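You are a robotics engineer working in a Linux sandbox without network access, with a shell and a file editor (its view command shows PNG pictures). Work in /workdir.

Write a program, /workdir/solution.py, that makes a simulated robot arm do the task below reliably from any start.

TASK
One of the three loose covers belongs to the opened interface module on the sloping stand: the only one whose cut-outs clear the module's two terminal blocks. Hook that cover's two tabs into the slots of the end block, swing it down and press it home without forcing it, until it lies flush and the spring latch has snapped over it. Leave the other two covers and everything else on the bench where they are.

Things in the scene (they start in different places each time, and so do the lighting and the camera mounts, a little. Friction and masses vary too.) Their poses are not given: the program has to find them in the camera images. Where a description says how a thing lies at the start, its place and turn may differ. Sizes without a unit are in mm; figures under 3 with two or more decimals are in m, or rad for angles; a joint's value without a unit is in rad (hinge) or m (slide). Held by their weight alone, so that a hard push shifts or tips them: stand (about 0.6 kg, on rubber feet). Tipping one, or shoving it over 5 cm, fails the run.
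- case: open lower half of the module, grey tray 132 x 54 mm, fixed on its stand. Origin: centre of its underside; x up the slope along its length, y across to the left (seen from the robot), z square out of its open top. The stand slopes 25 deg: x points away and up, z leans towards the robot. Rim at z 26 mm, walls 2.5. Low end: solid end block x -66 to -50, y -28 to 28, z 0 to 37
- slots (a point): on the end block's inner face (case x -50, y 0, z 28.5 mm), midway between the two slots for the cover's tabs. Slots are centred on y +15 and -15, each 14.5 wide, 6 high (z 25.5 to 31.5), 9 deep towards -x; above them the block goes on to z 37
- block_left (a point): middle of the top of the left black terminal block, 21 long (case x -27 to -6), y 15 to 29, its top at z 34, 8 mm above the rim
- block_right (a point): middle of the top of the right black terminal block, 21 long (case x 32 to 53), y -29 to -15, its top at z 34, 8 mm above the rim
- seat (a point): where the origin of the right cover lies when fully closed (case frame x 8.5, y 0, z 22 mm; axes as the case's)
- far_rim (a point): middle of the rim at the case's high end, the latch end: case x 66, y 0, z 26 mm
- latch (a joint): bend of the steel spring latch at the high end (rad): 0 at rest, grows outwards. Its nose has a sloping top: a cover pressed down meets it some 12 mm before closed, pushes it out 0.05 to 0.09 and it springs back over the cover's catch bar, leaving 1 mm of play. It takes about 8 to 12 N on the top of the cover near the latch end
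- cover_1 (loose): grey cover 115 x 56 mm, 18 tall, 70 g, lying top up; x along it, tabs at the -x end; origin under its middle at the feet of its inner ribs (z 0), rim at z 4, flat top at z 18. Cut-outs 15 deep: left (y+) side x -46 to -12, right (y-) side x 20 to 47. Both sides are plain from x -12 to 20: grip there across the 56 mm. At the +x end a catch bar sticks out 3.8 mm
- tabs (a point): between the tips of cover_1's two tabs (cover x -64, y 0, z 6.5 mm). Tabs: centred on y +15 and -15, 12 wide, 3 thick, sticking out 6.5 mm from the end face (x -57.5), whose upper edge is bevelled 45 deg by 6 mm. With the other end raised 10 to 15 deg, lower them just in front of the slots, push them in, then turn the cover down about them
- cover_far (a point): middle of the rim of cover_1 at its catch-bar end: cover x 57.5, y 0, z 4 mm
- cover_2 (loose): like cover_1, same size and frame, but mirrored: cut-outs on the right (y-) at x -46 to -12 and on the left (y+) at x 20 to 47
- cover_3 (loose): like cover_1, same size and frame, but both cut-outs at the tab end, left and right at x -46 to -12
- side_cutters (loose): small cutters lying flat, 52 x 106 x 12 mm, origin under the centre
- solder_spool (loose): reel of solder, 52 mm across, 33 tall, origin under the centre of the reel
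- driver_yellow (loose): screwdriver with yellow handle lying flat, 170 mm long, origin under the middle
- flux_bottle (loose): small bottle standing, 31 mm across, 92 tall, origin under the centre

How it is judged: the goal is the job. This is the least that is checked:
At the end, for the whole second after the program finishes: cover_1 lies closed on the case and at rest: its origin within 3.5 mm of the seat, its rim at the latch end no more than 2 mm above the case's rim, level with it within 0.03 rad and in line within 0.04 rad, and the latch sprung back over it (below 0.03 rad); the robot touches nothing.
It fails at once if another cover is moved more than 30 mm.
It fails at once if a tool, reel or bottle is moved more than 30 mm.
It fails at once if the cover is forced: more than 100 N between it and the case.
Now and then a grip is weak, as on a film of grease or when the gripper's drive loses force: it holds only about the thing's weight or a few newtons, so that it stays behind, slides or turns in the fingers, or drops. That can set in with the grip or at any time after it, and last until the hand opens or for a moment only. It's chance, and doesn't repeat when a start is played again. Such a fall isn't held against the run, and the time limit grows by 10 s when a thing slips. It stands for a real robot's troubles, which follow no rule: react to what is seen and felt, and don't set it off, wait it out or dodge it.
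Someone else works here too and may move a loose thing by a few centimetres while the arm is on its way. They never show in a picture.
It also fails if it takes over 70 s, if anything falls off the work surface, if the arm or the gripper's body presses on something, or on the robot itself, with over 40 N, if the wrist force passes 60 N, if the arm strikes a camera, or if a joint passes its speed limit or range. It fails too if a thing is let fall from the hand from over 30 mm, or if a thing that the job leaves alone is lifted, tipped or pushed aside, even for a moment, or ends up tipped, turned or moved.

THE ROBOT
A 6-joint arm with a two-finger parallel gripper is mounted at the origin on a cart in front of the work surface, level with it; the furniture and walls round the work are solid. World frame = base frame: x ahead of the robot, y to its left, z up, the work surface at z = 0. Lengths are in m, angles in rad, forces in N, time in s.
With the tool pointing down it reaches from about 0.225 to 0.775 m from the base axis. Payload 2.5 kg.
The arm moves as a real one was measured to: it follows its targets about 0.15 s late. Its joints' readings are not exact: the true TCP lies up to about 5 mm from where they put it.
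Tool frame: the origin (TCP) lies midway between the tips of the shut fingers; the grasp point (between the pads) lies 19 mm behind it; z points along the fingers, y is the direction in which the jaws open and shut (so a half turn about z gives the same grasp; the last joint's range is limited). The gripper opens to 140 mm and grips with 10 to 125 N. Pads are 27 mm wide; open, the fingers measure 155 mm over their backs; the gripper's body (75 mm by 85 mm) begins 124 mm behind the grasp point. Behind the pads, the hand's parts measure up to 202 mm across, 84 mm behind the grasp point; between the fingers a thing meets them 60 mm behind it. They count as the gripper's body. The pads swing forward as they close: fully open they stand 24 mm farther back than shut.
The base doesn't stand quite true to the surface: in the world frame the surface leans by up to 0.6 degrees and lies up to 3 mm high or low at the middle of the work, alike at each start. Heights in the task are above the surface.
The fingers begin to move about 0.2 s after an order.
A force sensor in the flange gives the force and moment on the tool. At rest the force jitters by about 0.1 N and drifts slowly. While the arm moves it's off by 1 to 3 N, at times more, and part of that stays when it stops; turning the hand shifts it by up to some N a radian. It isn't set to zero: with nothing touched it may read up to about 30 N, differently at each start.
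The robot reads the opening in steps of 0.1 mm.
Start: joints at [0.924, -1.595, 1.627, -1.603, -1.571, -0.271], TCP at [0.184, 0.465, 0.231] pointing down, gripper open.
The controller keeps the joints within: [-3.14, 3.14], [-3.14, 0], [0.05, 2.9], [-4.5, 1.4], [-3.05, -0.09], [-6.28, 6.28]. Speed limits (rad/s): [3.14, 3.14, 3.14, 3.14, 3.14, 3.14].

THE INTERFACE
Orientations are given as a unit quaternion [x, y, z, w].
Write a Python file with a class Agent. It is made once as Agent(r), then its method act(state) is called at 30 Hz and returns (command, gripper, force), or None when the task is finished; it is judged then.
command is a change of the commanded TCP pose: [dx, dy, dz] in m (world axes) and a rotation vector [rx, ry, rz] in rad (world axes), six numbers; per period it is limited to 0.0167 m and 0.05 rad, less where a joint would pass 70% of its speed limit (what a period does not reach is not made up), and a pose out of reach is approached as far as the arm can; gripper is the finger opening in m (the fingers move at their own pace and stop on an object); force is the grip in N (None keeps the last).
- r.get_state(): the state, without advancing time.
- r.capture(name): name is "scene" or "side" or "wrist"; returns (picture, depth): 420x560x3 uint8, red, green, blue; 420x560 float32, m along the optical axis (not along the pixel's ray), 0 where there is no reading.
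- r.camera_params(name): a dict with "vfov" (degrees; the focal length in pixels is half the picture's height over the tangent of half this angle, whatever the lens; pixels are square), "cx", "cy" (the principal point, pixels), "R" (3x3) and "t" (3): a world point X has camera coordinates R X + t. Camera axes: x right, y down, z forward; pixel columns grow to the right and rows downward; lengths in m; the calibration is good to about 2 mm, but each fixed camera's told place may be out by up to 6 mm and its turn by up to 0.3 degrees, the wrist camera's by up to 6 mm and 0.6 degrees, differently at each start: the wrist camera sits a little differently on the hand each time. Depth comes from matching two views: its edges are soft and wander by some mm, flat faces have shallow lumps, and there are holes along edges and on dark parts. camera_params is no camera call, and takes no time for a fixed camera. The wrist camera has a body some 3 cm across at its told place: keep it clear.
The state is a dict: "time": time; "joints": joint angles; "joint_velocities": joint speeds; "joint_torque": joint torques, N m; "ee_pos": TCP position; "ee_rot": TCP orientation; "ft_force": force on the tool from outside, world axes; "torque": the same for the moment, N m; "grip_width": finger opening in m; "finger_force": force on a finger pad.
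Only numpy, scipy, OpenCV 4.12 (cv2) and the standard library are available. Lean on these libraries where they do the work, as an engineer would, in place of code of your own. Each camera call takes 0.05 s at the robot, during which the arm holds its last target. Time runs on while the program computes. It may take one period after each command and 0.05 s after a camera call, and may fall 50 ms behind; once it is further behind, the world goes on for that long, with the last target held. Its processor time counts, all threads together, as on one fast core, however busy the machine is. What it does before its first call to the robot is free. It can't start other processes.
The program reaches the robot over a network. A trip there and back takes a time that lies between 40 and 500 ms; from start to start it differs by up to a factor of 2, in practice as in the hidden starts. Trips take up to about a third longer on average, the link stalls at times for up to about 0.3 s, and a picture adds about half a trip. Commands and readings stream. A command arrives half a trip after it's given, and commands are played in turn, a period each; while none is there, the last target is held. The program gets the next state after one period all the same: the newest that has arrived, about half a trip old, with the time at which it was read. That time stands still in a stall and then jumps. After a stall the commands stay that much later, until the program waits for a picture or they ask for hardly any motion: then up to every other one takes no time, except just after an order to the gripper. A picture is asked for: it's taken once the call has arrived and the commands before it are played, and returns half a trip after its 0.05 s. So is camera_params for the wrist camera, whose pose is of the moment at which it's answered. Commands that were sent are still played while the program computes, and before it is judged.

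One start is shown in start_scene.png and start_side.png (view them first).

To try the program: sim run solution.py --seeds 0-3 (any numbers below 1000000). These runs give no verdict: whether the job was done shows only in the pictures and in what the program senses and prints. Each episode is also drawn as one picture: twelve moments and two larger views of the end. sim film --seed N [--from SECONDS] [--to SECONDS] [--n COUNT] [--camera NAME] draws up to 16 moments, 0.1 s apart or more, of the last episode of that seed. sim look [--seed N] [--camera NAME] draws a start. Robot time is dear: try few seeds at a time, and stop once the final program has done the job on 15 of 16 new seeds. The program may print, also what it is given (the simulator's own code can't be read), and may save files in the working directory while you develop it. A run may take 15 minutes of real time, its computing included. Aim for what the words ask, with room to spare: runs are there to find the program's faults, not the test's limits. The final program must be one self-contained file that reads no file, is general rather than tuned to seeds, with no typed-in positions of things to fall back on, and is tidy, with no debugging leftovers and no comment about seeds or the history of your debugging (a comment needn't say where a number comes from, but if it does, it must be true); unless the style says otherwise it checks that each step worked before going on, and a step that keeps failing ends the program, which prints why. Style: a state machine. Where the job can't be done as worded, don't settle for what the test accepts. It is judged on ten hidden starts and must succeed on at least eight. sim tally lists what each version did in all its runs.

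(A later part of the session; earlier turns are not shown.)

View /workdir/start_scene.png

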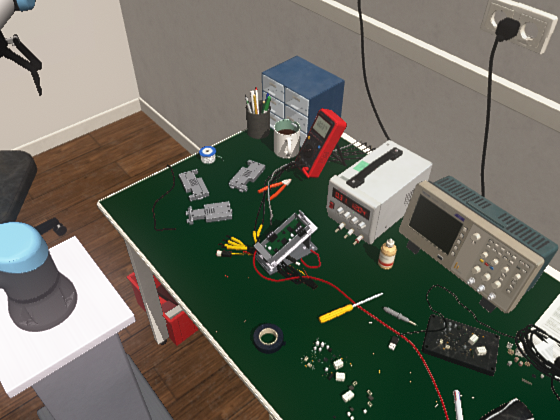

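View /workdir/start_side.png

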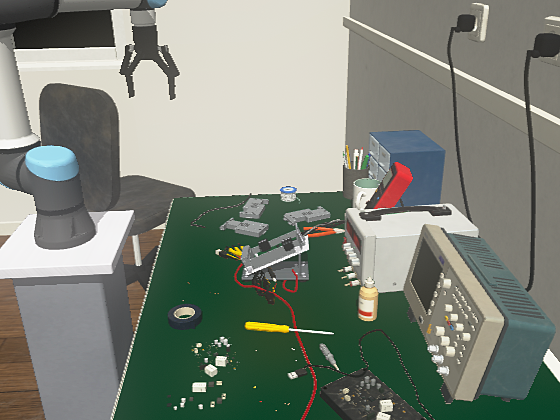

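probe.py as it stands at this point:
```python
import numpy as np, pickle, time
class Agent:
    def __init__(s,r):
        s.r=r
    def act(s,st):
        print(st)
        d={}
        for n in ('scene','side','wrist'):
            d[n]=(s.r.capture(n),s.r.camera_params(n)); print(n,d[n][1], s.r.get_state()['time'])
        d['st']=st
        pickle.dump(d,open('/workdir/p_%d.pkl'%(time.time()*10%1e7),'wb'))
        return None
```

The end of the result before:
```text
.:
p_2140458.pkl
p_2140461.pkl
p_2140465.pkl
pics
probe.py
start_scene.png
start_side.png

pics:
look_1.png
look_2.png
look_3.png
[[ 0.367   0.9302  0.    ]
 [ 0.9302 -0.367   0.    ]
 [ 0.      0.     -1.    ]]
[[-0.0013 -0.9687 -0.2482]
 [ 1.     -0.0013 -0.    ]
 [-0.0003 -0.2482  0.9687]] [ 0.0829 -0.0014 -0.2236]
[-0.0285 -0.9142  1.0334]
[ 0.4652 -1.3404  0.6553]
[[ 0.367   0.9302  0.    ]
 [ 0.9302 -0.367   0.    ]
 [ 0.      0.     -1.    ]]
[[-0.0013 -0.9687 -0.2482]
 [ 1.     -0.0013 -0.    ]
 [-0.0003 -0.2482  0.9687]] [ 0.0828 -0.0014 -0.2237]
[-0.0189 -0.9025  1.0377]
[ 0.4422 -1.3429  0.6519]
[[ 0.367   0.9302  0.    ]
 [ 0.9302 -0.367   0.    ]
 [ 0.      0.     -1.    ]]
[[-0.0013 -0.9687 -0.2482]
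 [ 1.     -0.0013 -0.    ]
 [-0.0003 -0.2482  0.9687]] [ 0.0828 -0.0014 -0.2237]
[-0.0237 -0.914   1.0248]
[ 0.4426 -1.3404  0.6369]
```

```bash
cd /workdir; cat > ut.py <<'E'
import numpy as np, cv2, pickle, glob
np.set_printoptions(precision=4,suppress=True,linewidth=160)
def cloud(dep,c):
    f=210/np.tan(np.radians(c['vfov']/2)); v,u=np.mgrid[:420,:560]
    P=np.dstack([(u-c['cx'])/f*dep,(v-c['cy'])/f*dep,dep])
    return (P-c['t'])@c['R']
def top(P,rgb,ok,x0,x1,y0,y1,s,zmax=.1,zmin=-.01,r=1):
    p=P[ok];c=rgb[ok];o=np.argsort(p[:,2]);p=p[o];c=c[o]
    H=int((x1-x0)/s);W=int((y1-y0)/s)
    a=np.zeros((H,W,3),np.uint8);z=np.zeros((H,W),np.uint8)
    for di in range(r):
      for dj in range(r):
        i=((x1-p[:,0])/s).astype(int)+di;j=((y1-p[:,1])/s).astype(int)+dj;k=(i>=0)&(i<H)&(j>=0)&(j<W)
        a[i[k],j[k]]=c[k][:,::-1];z[i[k],j[k]]=np.clip((p[k,2]-zmin)/(zmax-zmin)*255,1,255)
    zc=cv2.applyColorMap(z,cv2.COLORMAP_TURBO);zc[z==0]=0
    return np.hstack([a,zc])
E
python3 -c "
from ut import *
o=[]
for f in sorted(glob.glob('p_*.pkl')):
    d=pickle.load(open(f,'rb'))
    (rgb,dep),c=d['scene'];P=cloud(dep,c)
    o.append(top(P,rgb,dep>0,.2,.9,-.5,.5,.002,r=2))
cv2.imwrite('t.png',np.vstack(o))
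"
```

View /workdir/t.png

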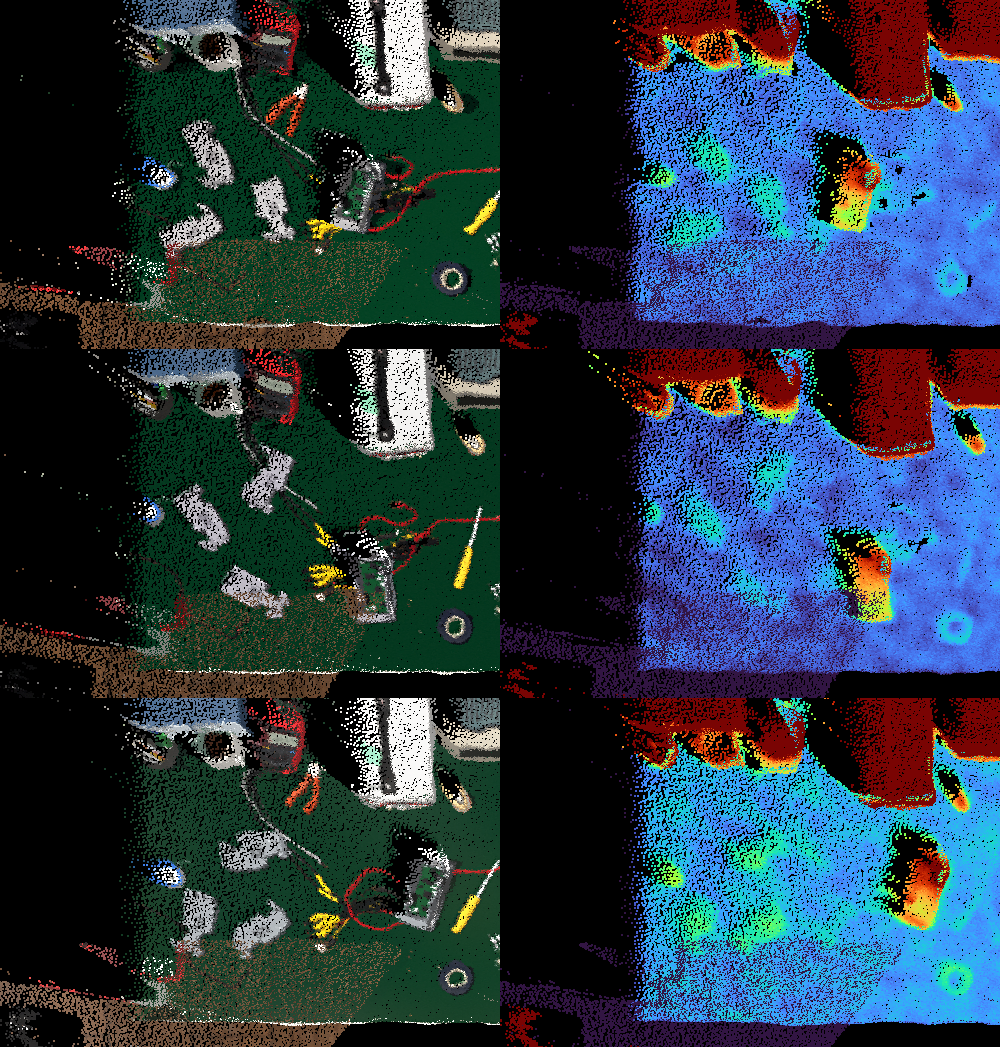

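```bash
cd /workdir; mkdir -p d; cat > probe.py <<'E'
import numpy as np, pickle, time, cv2
from scipy.spatial.transform import Rotation as Ro
from scipy import ndimage as ndi
def cloud(dep,c):
    f=210/np.tan(np.radians(c['vfov']/2)); v,u=np.mgrid[:420,:560]
    P=np.dstack([(u-c['cx'])/f*dep,(v-c['cy'])/f*dep,dep])
    return (P-c['t'])@c['R']
def down(yaw): return Ro.from_euler('z',yaw)*Ro.from_euler('x',np.pi)
class Agent:
    def __init__(s,r):
        s.r=r; s.g=s.run(); s.w=.14; s.d={}
    def act(s,st):
        s.st=st
        return next(s.g,None)
    def move(s,p,R):
        p=np.array(p);d=p-s.p; rv=(R*s.R.inv()).as_rotvec()
        n=int(30*max(np.linalg.norm(d)/.22,np.linalg.norm(rv)/.8,.5))
        u=np.diff(.5-.5*np.cos(np.linspace(0,np.pi,n+1)))
        for k in u: yield np.r_[d*k,rv*k],s.w,40
        s.p=p;s.R=R
        for i in range(25): yield np.zeros(6),s.w,40
        print(s.st['time'],s.st['ee_pos']-p,(Ro.from_quat(s.st['ee_rot'])*R.inv()).as_rotvec(),s.st['joints'],s.st['ft_force'])
    def cap(s,k,n='wrist'):
        s.d[k]=(s.r.capture(n),s.r.camera_params(n),s.st)
    def run(s):
        s.p=s.st['ee_pos'];s.R=Ro.from_quat(s.st['ee_rot']); tag='%.3f'%abs(s.st['ft_force'][0])
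        s.cap('scene','scene');s.cap('side','side')
        (rgb,dep),c,_=s.d['scene'];P=cloud(dep,c)
        m=(dep>0)&(P[...,2]>.045)&(P[...,2]<.13)&(P[...,0]>.3)&(P[...,0]<.64)&(P[...,1]<-.05)&(P[...,1]>-.5)
        l,n=ndi.label(m);k=np.argmax(np.bincount(l.ravel())[1:])+1;C=P[l==k].mean(0);print(tag,C)
        yield from s.move([.45,.08,.25],down(np.pi)); s.cap('cov0')
        yield from s.move([.45,.05,.08],down(np.pi)); s.cap('cov1')
        yield from s.move([.45,.0,.2],down(np.pi))
        yield from s.move(C+[0,0,.13],down(np.pi)); s.cap('case0')
        T=Ro.from_euler('y',-25,degrees=True)
        yield from s.move(C+T.apply([0,0,.06]),T*down(np.pi)); s.cap('case1')
        yield from s.move(C+T.apply([0,0,.045]),Ro.from_euler('y',-37,degrees=True)*down(np.pi)); s.cap('case2')
        yield from s.move(C+[0,0,.1],down(np.pi/2)); s.cap('case3')
        yield from s.move(C+[0,0,.06],down(0)); s.cap('case4')
        yield from s.move(C+T.apply([0,0,.045]),Ro.from_euler('y',-37,degrees=True)*down(0)); s.cap('case5')
        pickle.dump(s.d,open('/workdir/d/q_%s.pkl'%tag,'wb'))
E
sim run probe.py --seeds 0-1; python3 -c "
from ut import *
for i,f in enumerate(sorted(glob.glob('d/q_*.pkl'))):
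    d=pickle.load(open(f,'rb'))
    im=[d[k][0][0][...,::-1] for k in d][1:]
    cv2.imwrite('t%d.png'%i,np.vstack([np.hstack(im[j:j+3]) for j in (0,3,6)]))
"
```

View /workdir/t0.png

```text
seed 0: ran (23.02 s)
  peaks (forces smoothed over 0.04 s; joint_speed as a share of its limit): {'wrist_N': 2.46, 'joint_speed': 0.64}
  printed:
    2.561 [ 0.51224515 -0.35498954  0.07460695]
    3.6083 [-1.47260981e-06  9.14233785e-07  1.90269338e-06] [-4.09166146e-06 -3.20049651e-06 -4.65359654e-06] [-0.121608 -1.700376  1.676316 -1.54674  -1.5708   -3.263196] [-4.54311181 -2.14542889 -7.9338013 ]
    5.5417 [ 1.38613870e-08 -3.27447499e-06 -1.32465163e-06] [-2.03632616e-06  8.87024942e-06 -1.66535745e-05] [-0.189804 -1.626828  2.05698  -2.00094  -1.5708   -3.33138 ] [-4.62140147 -2.69851689 -7.53791912]
    7.2417 [ 2.06899281e-06 -1.97626091e-06 -3.04913896e-06] [-4.60036423e-06 -2.41278272e-06 -4.65359654e-06] [-0.302364 -1.71336   1.815132 -1.672572 -1.5708   -3.443952] [-4.66683517 -1.81882366 -8.08519709]
    9.7 [-1.82477647e-06 -6.85261581e-07 -7.45147034e-07] [-5.19107945e-06  1.93818529e-07 -4.65359654e-06] [-0.82272  -1.291104  1.349844 -1.62954  -1.5708   -3.964308] [-4.51306744 -2.17746789 -7.26662683]
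    11.375 [ 5.25401692e-07  5.09992694e-06 -4.80139154e-06] [ 1.88966624e-05  1.07396061e-05 -4.21577986e-06] [-1.080144 -1.51824   1.961832 -2.230656 -1.188816 -4.179756] [ -3.78146867  -2.5844909  -10.46365339]
    13.025 [-3.07068404e-06  1.93742612e-06 -4.71684845e-06] [ 1.40029010e-05  9.94988069e-06 -1.16206489e-05] [-1.190364 -1.527744  2.137668 -2.453544 -0.97788  -4.248132] [ -2.55602678  -2.33185511 -10.88834447]
    16.2417 [-9.20393897e-07 -1.65980158e-06 -2.50896229e-06] [-5.19107980e-06  1.93808995e-07 -8.32680164e-06] [-0.82272  -1.284204  1.417752 -1.704348 -1.5708   -2.393508] [ 0.23318663  5.02328579 -7.91640344]
    19.4083 [-4.57910737e-07 -2.15816184e-06  4.42537403e-07] [-5.19108016e-06  1.93799461e-07 -1.20000067e-05] [-0.82272  -1.266996  1.498824 -1.802628 -1.5708   -0.822708] [ 7.37628547 -0.26491477 -7.26181095]
    21.35 [-9.66549125e-07 -3.32404101e-06  1.21671596e-06] [ 6.02865598e-08  5.49396385e-06 -7.90414335e-06] [-1.190364 -1.527744  2.137656 -2.453544 -0.97788  -1.106544] [ 6.18208091 -0.11730865 -3.87934523]
seed 1: ran (23.82 s)
  peaks (forces smoothed over 0.04 s; joint_speed as a share of its limit): {'wrist_N': 2.42, 'joint_speed': 0.64}
  printed:
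    0.537 [ 0.51529469 -0.24764709  0.07012591]
    3.7083 [-1.47260981e-06  9.14233785e-07  1.90269338e-06] [-4.09166146e-06 -3.20049651e-06 -4.65359654e-06] [-0.121608 -1.700376  1.676316 -1.54674  -1.5708   -3.263196] [ 0.28104378  2.76274255 -2.18573697]
    5.7833 [ 7.92372987e-07  7.77812099e-07 -1.32464203e-06] [ 9.74822712e-06  6.60629204e-06 -4.65362446e-06] [-0.189804 -1.626828  2.05698  -2.00094  -1.570788 -3.331392] [ 0.2503725   2.10451272 -1.49174478]
    7.65 [-2.32646499e-06 -6.05192971e-07 -8.92878658e-06] [-1.02705735e-06  9.04284812e-06 -4.65357450e-06] [-0.302364 -1.71336   1.815144 -1.672572 -1.5708   -3.443952] [ 0.06399216  2.14581404 -2.04350068]
    9.6083 [-4.83971598e-06  4.53590871e-07 -4.30176975e-06] [ 2.41990357e-06  8.77336969e-06 -4.65357450e-06] [-0.684588 -1.415532  1.514928 -1.670184 -1.5708   -3.826176] [ 0.21559019  2.66386128 -1.68473461]
    11.4583 [-3.25930165e-07  2.87674231e-08  1.46449402e-07] [2.87701669e-06 2.57357177e-05 4.23458803e-06] [-0.944364 -1.674768  2.140152 -2.303016 -1.221372 -4.038588] [-0.90983722  2.13532552 -1.2040301 ]
    13.25 [ 7.23751493e-07  3.93925518e-06 -2.34258318e-06] [8.93629790e-06 9.20845452e-06 3.14910863e-06] [-1.06746  -1.69452   2.332224 -2.557116 -1.015524 -4.108764] [-1.91316328  2.1537866  -1.0005876 ]
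    16.6167 [-3.41351952e-07 -3.21832442e-06 -2.66910927e-06] [-5.16832374e-06 -5.22782162e-07  3.67319836e-06] [-0.684588 -1.405872  1.580856 -1.745784 -1.5708   -2.255388] [ 1.47534    -3.14271616 -1.83332907]
    19.8417 [-1.07670915e-06 -2.61806857e-06  1.37963620e-06] [-5.16832278e-06 -5.22791655e-07 -6.74736817e-12] [-0.684588 -1.384824  1.66044  -1.846416 -1.5708   -0.684588] [-3.45289309 -4.98675432 -1.8459707 ]
    21.9667 [-1.98939138e-06  1.59699861e-06 -4.38703931e-06] [6.95739413e-07 1.90878596e-05 2.76642326e-06] [-1.06746  -1.69452   2.332224 -2.557116 -1.015536 -0.967176] [-4.76353119 -4.32972564 -3.42339151]
seed 0 drawn, picture: /workdir/pics/film_6_0.png
seed 1 drawn, picture: /workdir/pics/film_6_1.png
2 run
```

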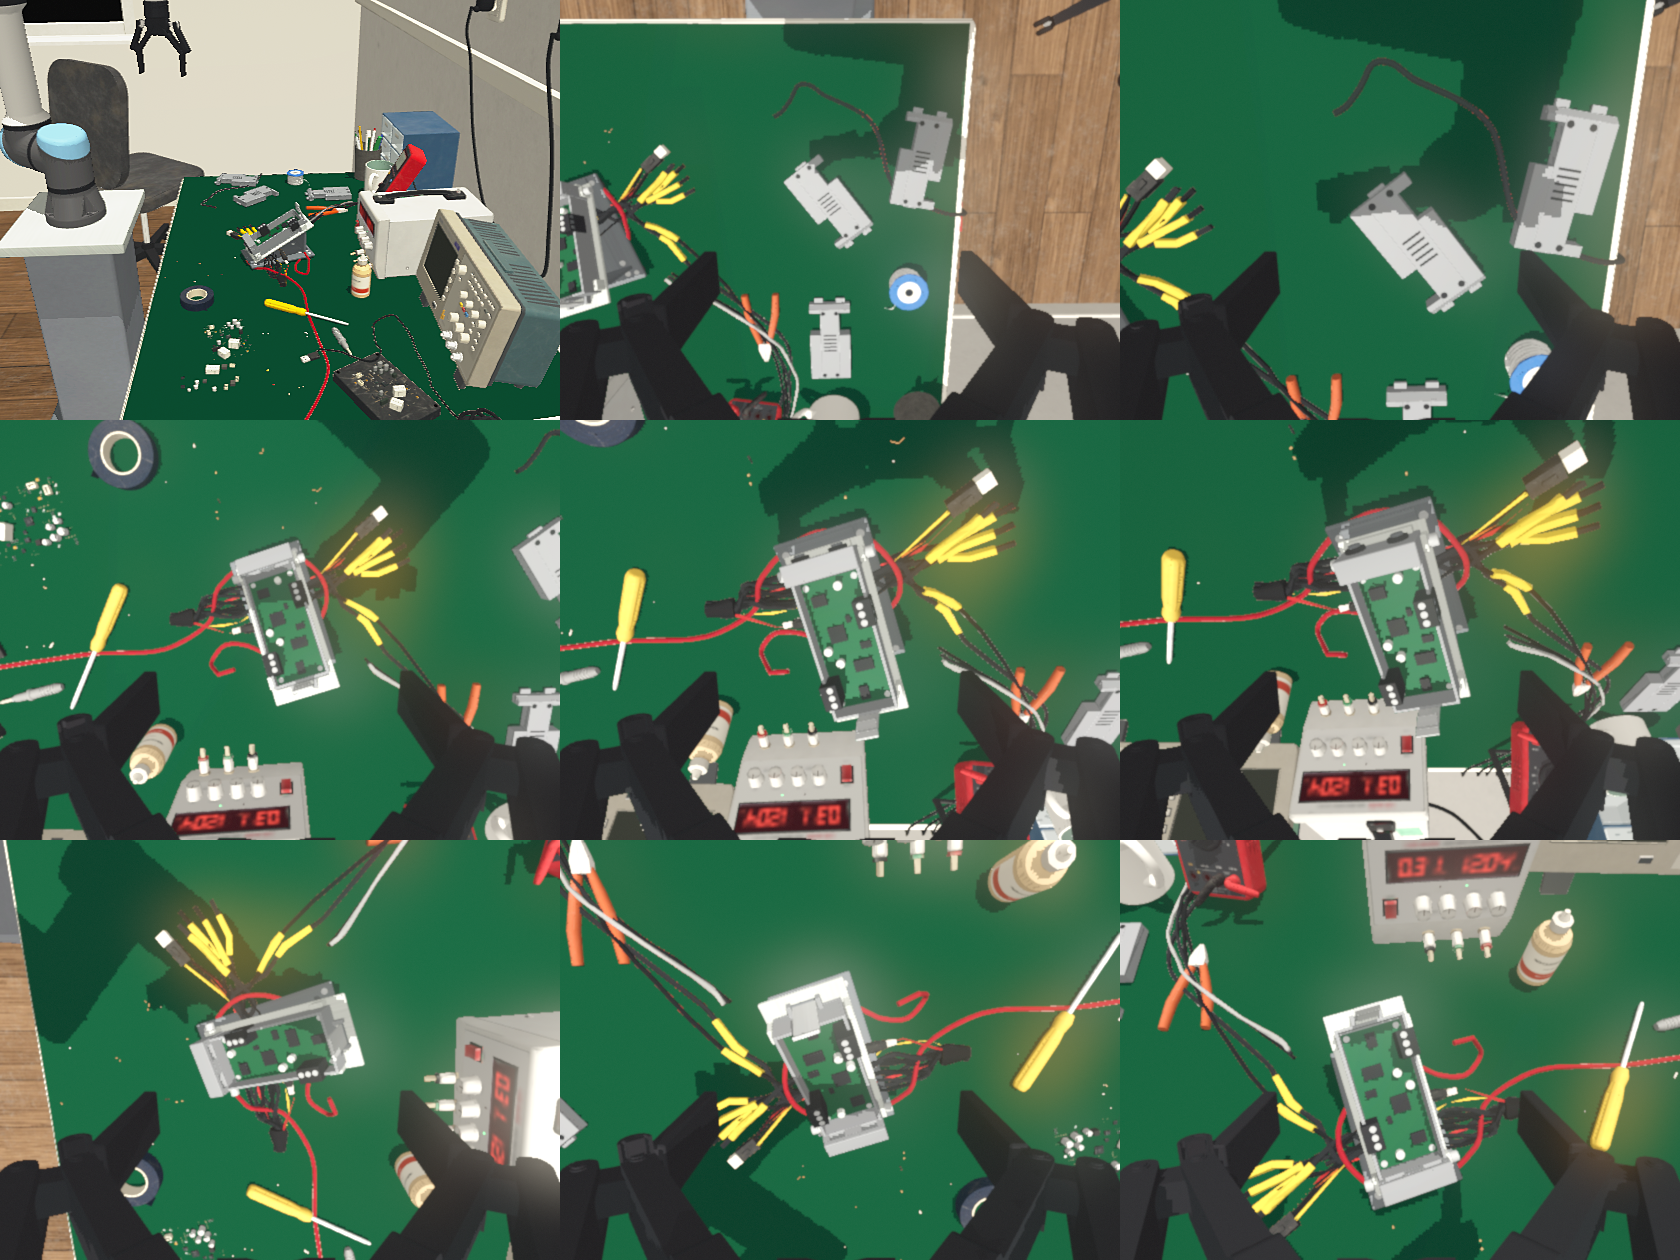

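```bash
cd /workdir; python3 -c "
from ut import *
fs=sorted(glob.glob('d/q_*.pkl'))
d=pickle.load(open(fs[0],'rb'))
o=[];p=[]
for k,(u,v) in (('case1',(280,205)),('case5',(270,260)),('case3',(280,200)),('cov1',(400,200))):
    (rgb,dep),c,st=d[k];P=cloud(dep,c)
    s=np.s_[v-120:v+120,u-110:u+110]
    z=cv2.applyColorMap(np.clip((P[...,2]+.005)/(.13 if k!='cov1' else .03)*255,0,255).astype(np.uint8),cv2.COLORMAP_TURBO);z[dep==0]=0
    o.append(cv2.resize(rgb[s][...,::-1],None,fx=3.5,fy=3.5,interpolation=cv2.INTER_CUBIC));p.append(cv2.resize(z[s],None,fx=2,fy=2,interpolation=0))
cv2.imwrite('t.png',np.vstack([np.hstack(o[:2]),np.hstack(o[2:])]));cv2.imwrite('t2.png',np.hstack(p))
"
```

View /workdir/t.png

View /workdir/t2.png

View /workdir/t1.png

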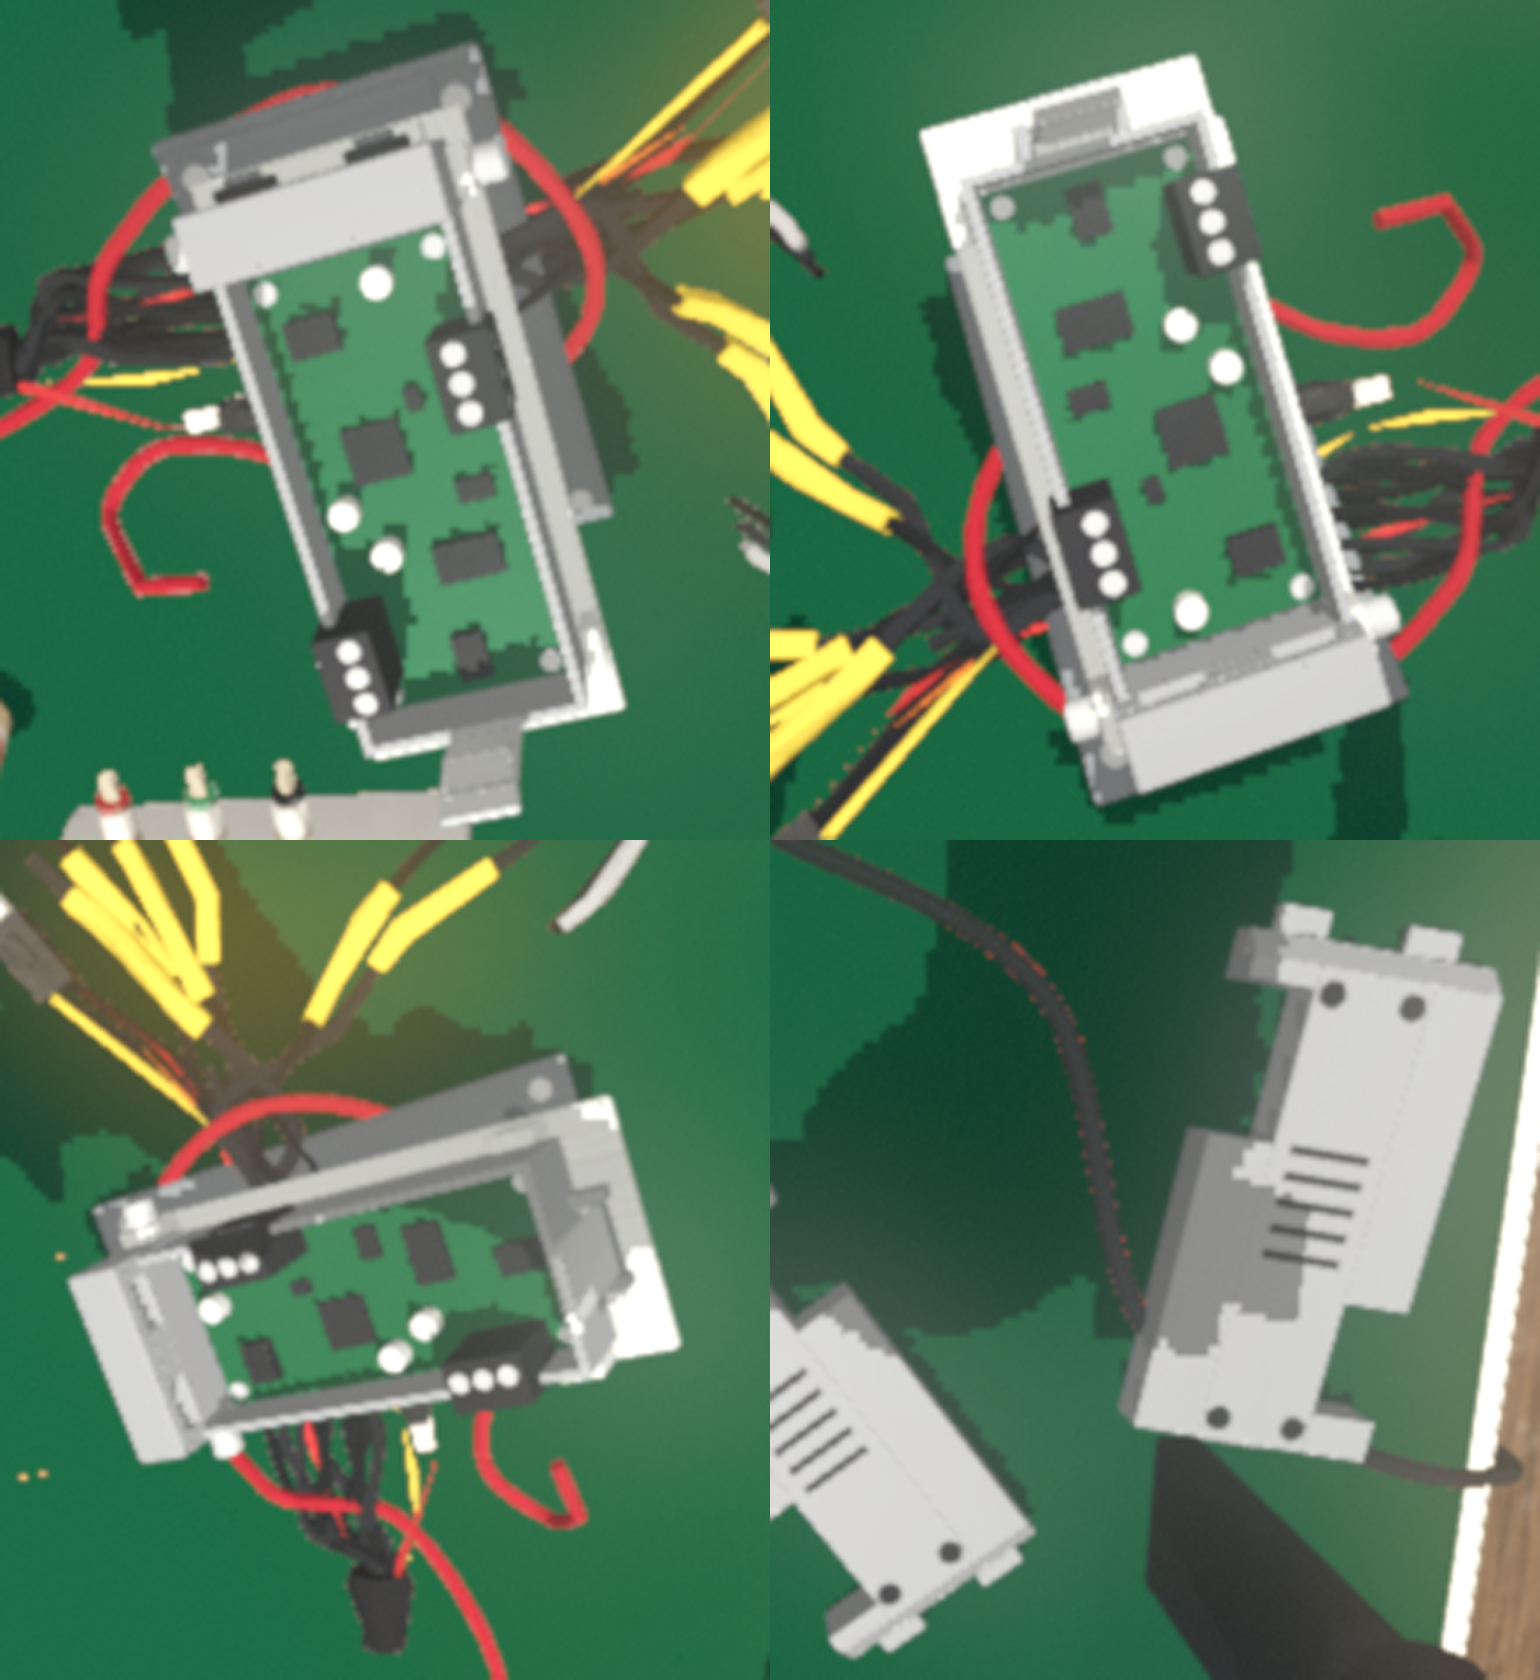

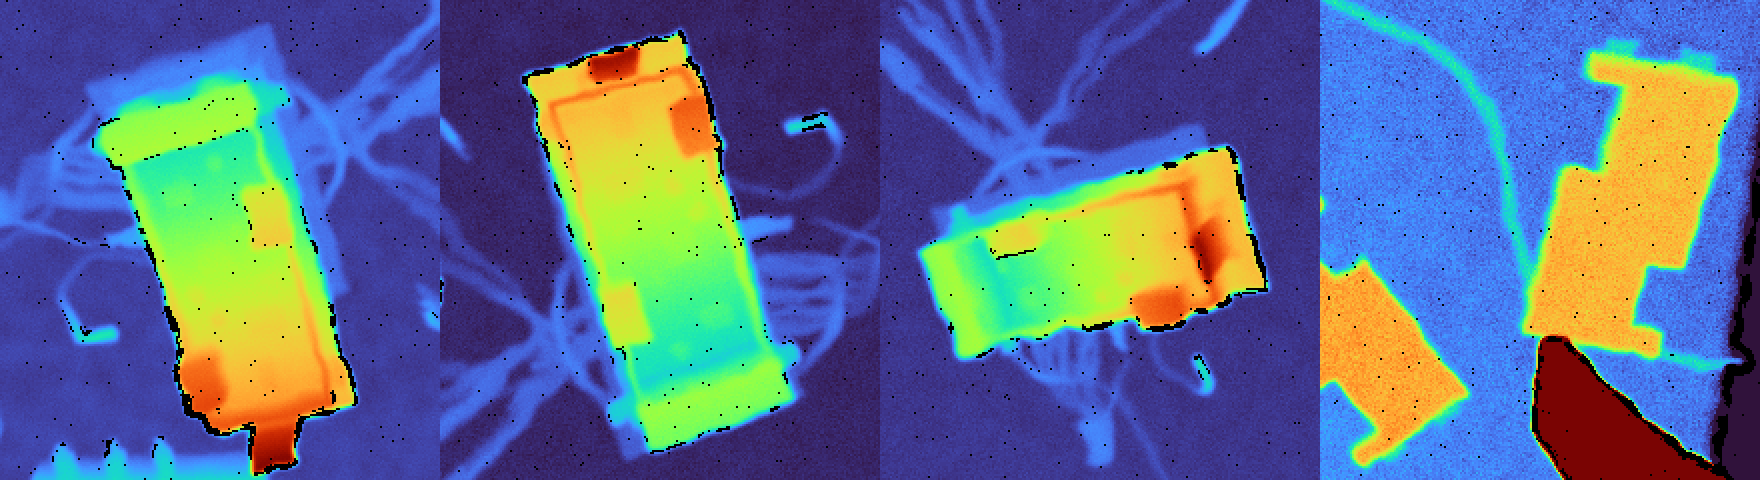

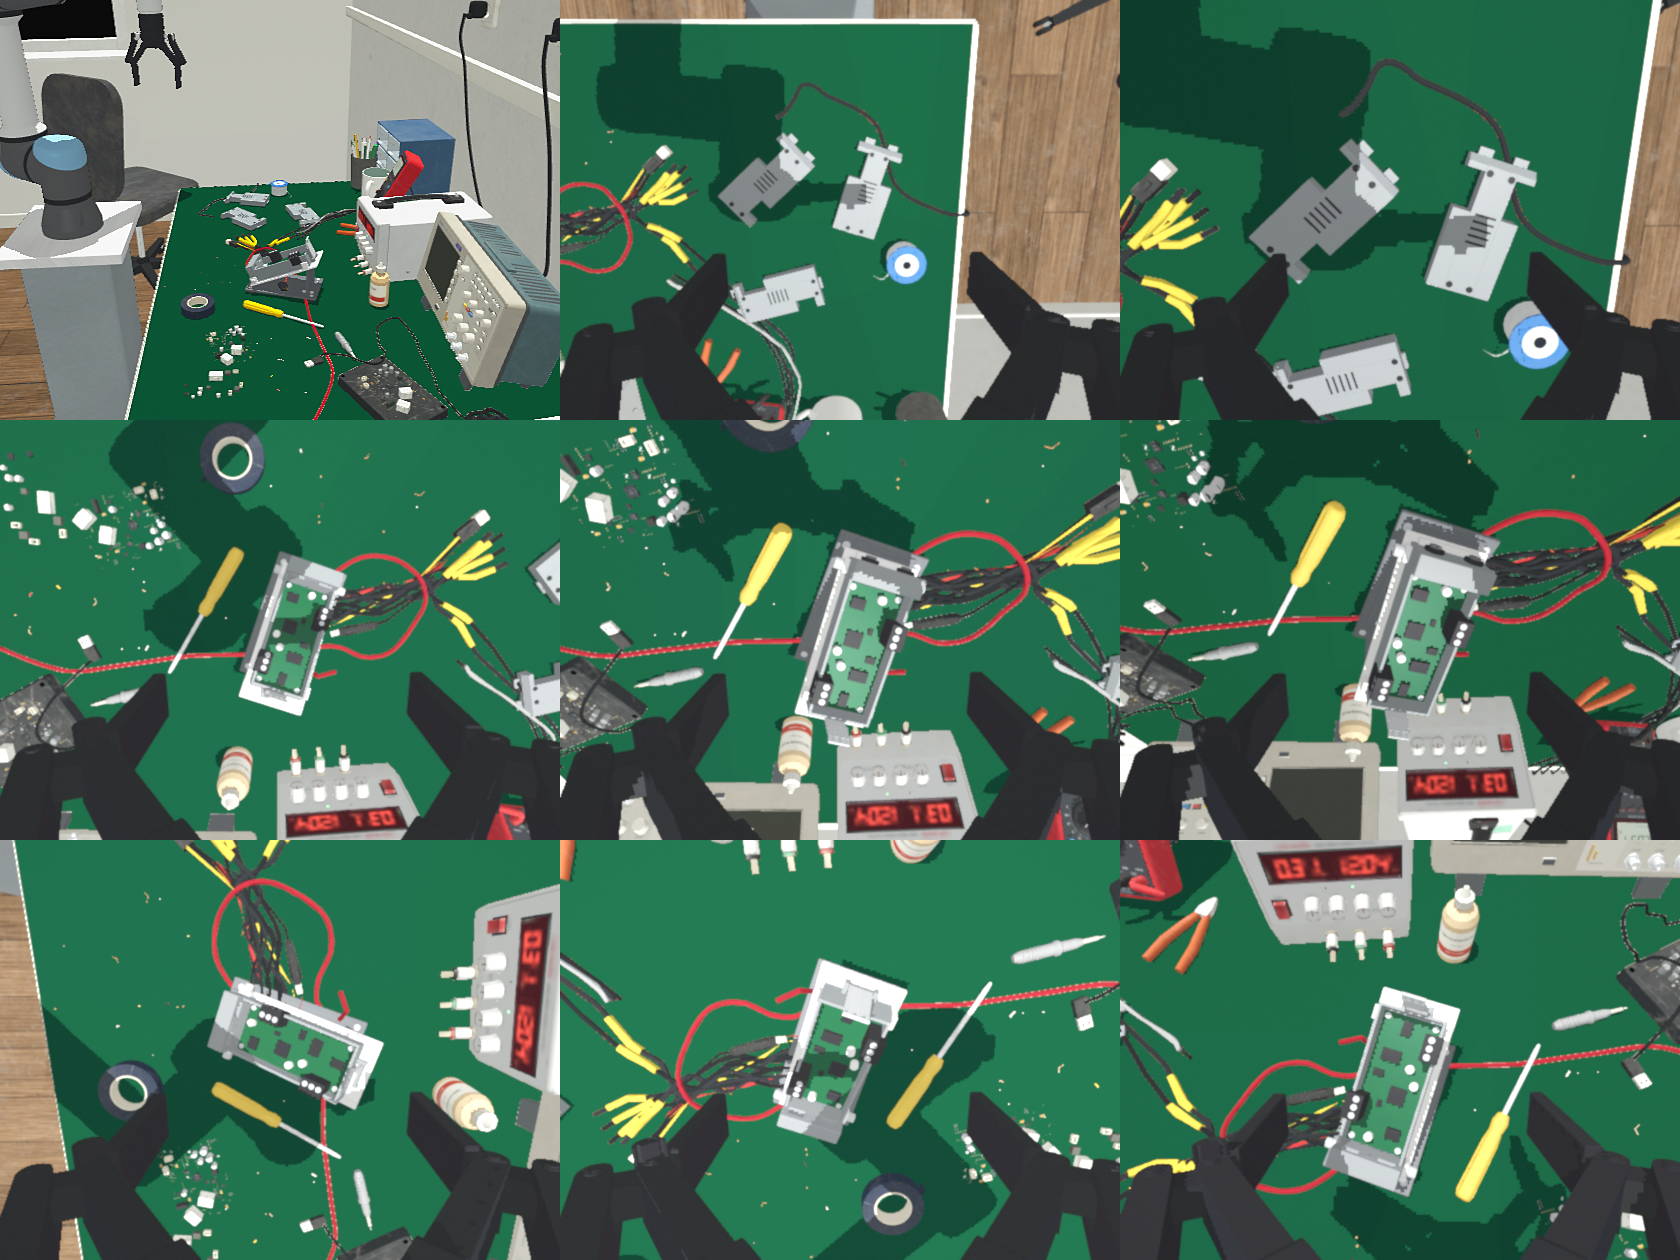

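```bash
cd /workdir; cat > m1.py <<'E'
from ut import *
from scipy.spatial.transform import Rotation as Ro
def plane(p,tol=.0012,it=200):
    rng=np.random.default_rng(0);best=None;q=p[::max(1,len(p)//3000)]
    for i in range(it):
        a,b,c=q[rng.choice(len(q),3)];n=np.cross(b-a,c-a);l=np.linalg.norm(n)
        if l<1e-7: continue
        n/=l;s=(abs((q-a)@n)<tol).sum()
        if best is None or s>best[0]: best=(s,n,a)
    _,n,a=best
    for i in range(4):
        k=abs((p-a)@n)<tol;a=p[k].mean(0);n=np.linalg.eigh(np.cov(p[k].T))[1][:,0]
    return n*np.sign(n[2]),a,k
def proj(X,c):
    f=210/np.tan(np.radians(c['vfov']/2));Y=X@c['R'].T+c['t'];return (Y[...,:2]/Y[...,2:]*f+[c['cx'],c['cy']]).astype(np.float32)
if __name__=='__main__':
  ims=[];fi=[]
  for f in sorted(glob.glob('d/q_*.pkl')):
    d=pickle.load(open(f,'rb'))
    for k in list(d)[2:]:
        (rgb,dep),c,st=d[k];P=cloud(dep,c);r=rgb.astype(int)
        g=(r[...,1]>1.3*r[...,0])&(dep>0)
        p=P[g&(P[...,2]<.015)&(P[...,2]>-.02)];n,a,kk=plane(p,.003);print(k,'table',n,a[2]-(np.array([.5,0])-a[:2])@n[:2],((p[kk]-a)@n).std())
        if 'case' in k:
            p=P[g&(P[...,2]>.025)&(P[...,2]<.12)&(P[...,0]<.62)&(dep>.24)];n,a,kk=plane(p)
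            print('    pcb',np.degrees(np.arccos(n[2])),np.degrees(np.arctan2(-n[1],-n[0])),a,((p[kk]-a)@n).std())
            if k in('case5','case1'):
                y=np.cross([0,0,1],-n);y/=np.linalg.norm(y);R=np.c_[np.cross(y,n),y,n]
                L=(P-a)@R;m=(dep>0)&(abs(L[...,0])<.1)&(abs(L[...,1])<.03)
                im=np.zeros((420,1200,3),np.uint8)
                for z in range(-20,50,10): cv2.line(im,(0,300-z*6),(1200,300-z*6),(80,0,0))
                for z in range(-100,100,10): cv2.line(im,(600+z*6,0),(600+z*6,420),(80,0,0))
                im[np.clip(300-L[m][:,2]*6000,0,419).astype(int),(600+L[m][:,0]*6000).astype(int)]=rgb[m][:,::-1];ims.append(im)
    (rgb,dep),c,st=d['cov0'];L=(cloud(dep,c)-st['ee_pos'])@Ro.from_quat(st['ee_rot']).as_matrix()*1000
    m=(dep>0)&(L[...,2]<20)&(L[...,2]>-90)&(abs(L[...,1])<99)&(abs(L[...,0])<49);q=L[m]
    im=np.zeros((440,1200,3),np.uint8)
    for z in range(0,1200,40): cv2.line(im,(0,z),(1200,z),(80,0,0));cv2.line(im,(z,0),(z,440),(80,0,0))
    im[((q[:,2]+90)*4).astype(int),((q[:,1]+100)*4).astype(int)]=255;im[((q[:,2]+90)*4).astype(int),((q[:,0]+250)*4).astype(int)]=255;fi.append(im)
  cv2.imwrite('t.png',np.vstack(ims[:3]));cv2.imwrite('t2.png',np.vstack(fi))
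E
python3 m1.py
```

View /workdir/t.png

View /workdir/t2.png

```text
cov0 table [-0.0043  0.0067  1.    ] -0.0007461416009010012 0.0009774861487683842
cov1 table [-0.0042  0.0062  1.    ] 0.0007207400474297417 0.0007787736004293477
case0 table [-0.0049  0.0036  1.    ] -0.00021033298049304605 0.0008987301670925108
    pcb 25.217889998039098 17.588032727052642 [ 0.5183 -0.2441  0.0624] 0.0006084681246077741
case1 table [-0.0059  0.0021  1.    ] 0.002000684755358551 0.0008313780568859997
    pcb 25.30352672865314 17.48328321439326 [ 0.5149 -0.2459  0.0621] 0.0005804740215764136
case2 table [-0.0069  0.0011  1.    ] 0.003235162936783654 0.0008126963049789125
    pcb 25.320626198049414 18.080167845799952 [ 0.516  -0.2459  0.0635] 0.000569583737509563
case3 table [0.0011 0.0053 1.    ] -0.00027265539038592065 0.0008658766860706723
    pcb 25.048172843550184 16.509111419048722 [ 0.5108 -0.2457  0.0629] 0.0005889528100180766
case4 table [ 0.0028 -0.0009  1.    ] 0.0016874500746290183 0.0008235702893565268
    pcb 24.90437559190929 17.400371419989433 [ 0.5058 -0.2355  0.0615] 0.0005806849011273782
case5 table [ 0.0017 -0.0025  1.    ] -0.0008169204210136472 0.0008354668846453388
    pcb 24.896631709391222 18.423392287549362 [ 0.5101 -0.2362  0.0593] 0.0005835577693226498
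cov0 table [-0.0036  0.0127  0.9999] 0.004717107388228334 0.0009752675943356496
cov1 table [-0.0036  0.0122  0.9999] 0.004485549535735753 0.0007774552346685186
case0 table [-0.0049  0.009   0.9999] 0.0025435838807090906 0.0009170402245478307
    pcb 25.494728383811147 -20.782205586530992 [ 0.5261 -0.3439  0.0663] 0.0006068289317387912
case1 table [-0.0062  0.0068  1.    ] 0.004363583633050229 0.0008515050588131714
    pcb 25.34227524731463 -20.745399809889353 [ 0.5213 -0.34    0.065 ] 0.0005847138787946908
case2 table [-0.0072  0.0055  1.    ] 0.0053572581910918795 0.0008317661310754375
    pcb 25.60977624573258 -21.00935950844727 [ 0.5222 -0.3397  0.0662] 0.0005796431478682298
case3 table [0.0067 0.0042 1.    ] 0.004369693888150319 0.0008806136732706128
    pcb 24.721227062834537 -20.379200270083196 [ 0.524  -0.3522  0.0672] 0.0006050296535318963
case4 table [ 0.0018 -0.0072  1.    ] 0.008376902849523244 0.0008298091813730608
    pcb 24.665568931798276 -19.987372357208102 [ 0.5173 -0.3467  0.0665] 0.0005843229345839253
case5 table [ 0.0004 -0.0075  1.    ] 0.004945019414275458 0.0008428949342536685
    pcb 24.917648977236198 -19.08085720821643 [ 0.5167 -0.3455  0.0624] 0.0005812661243427224
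```

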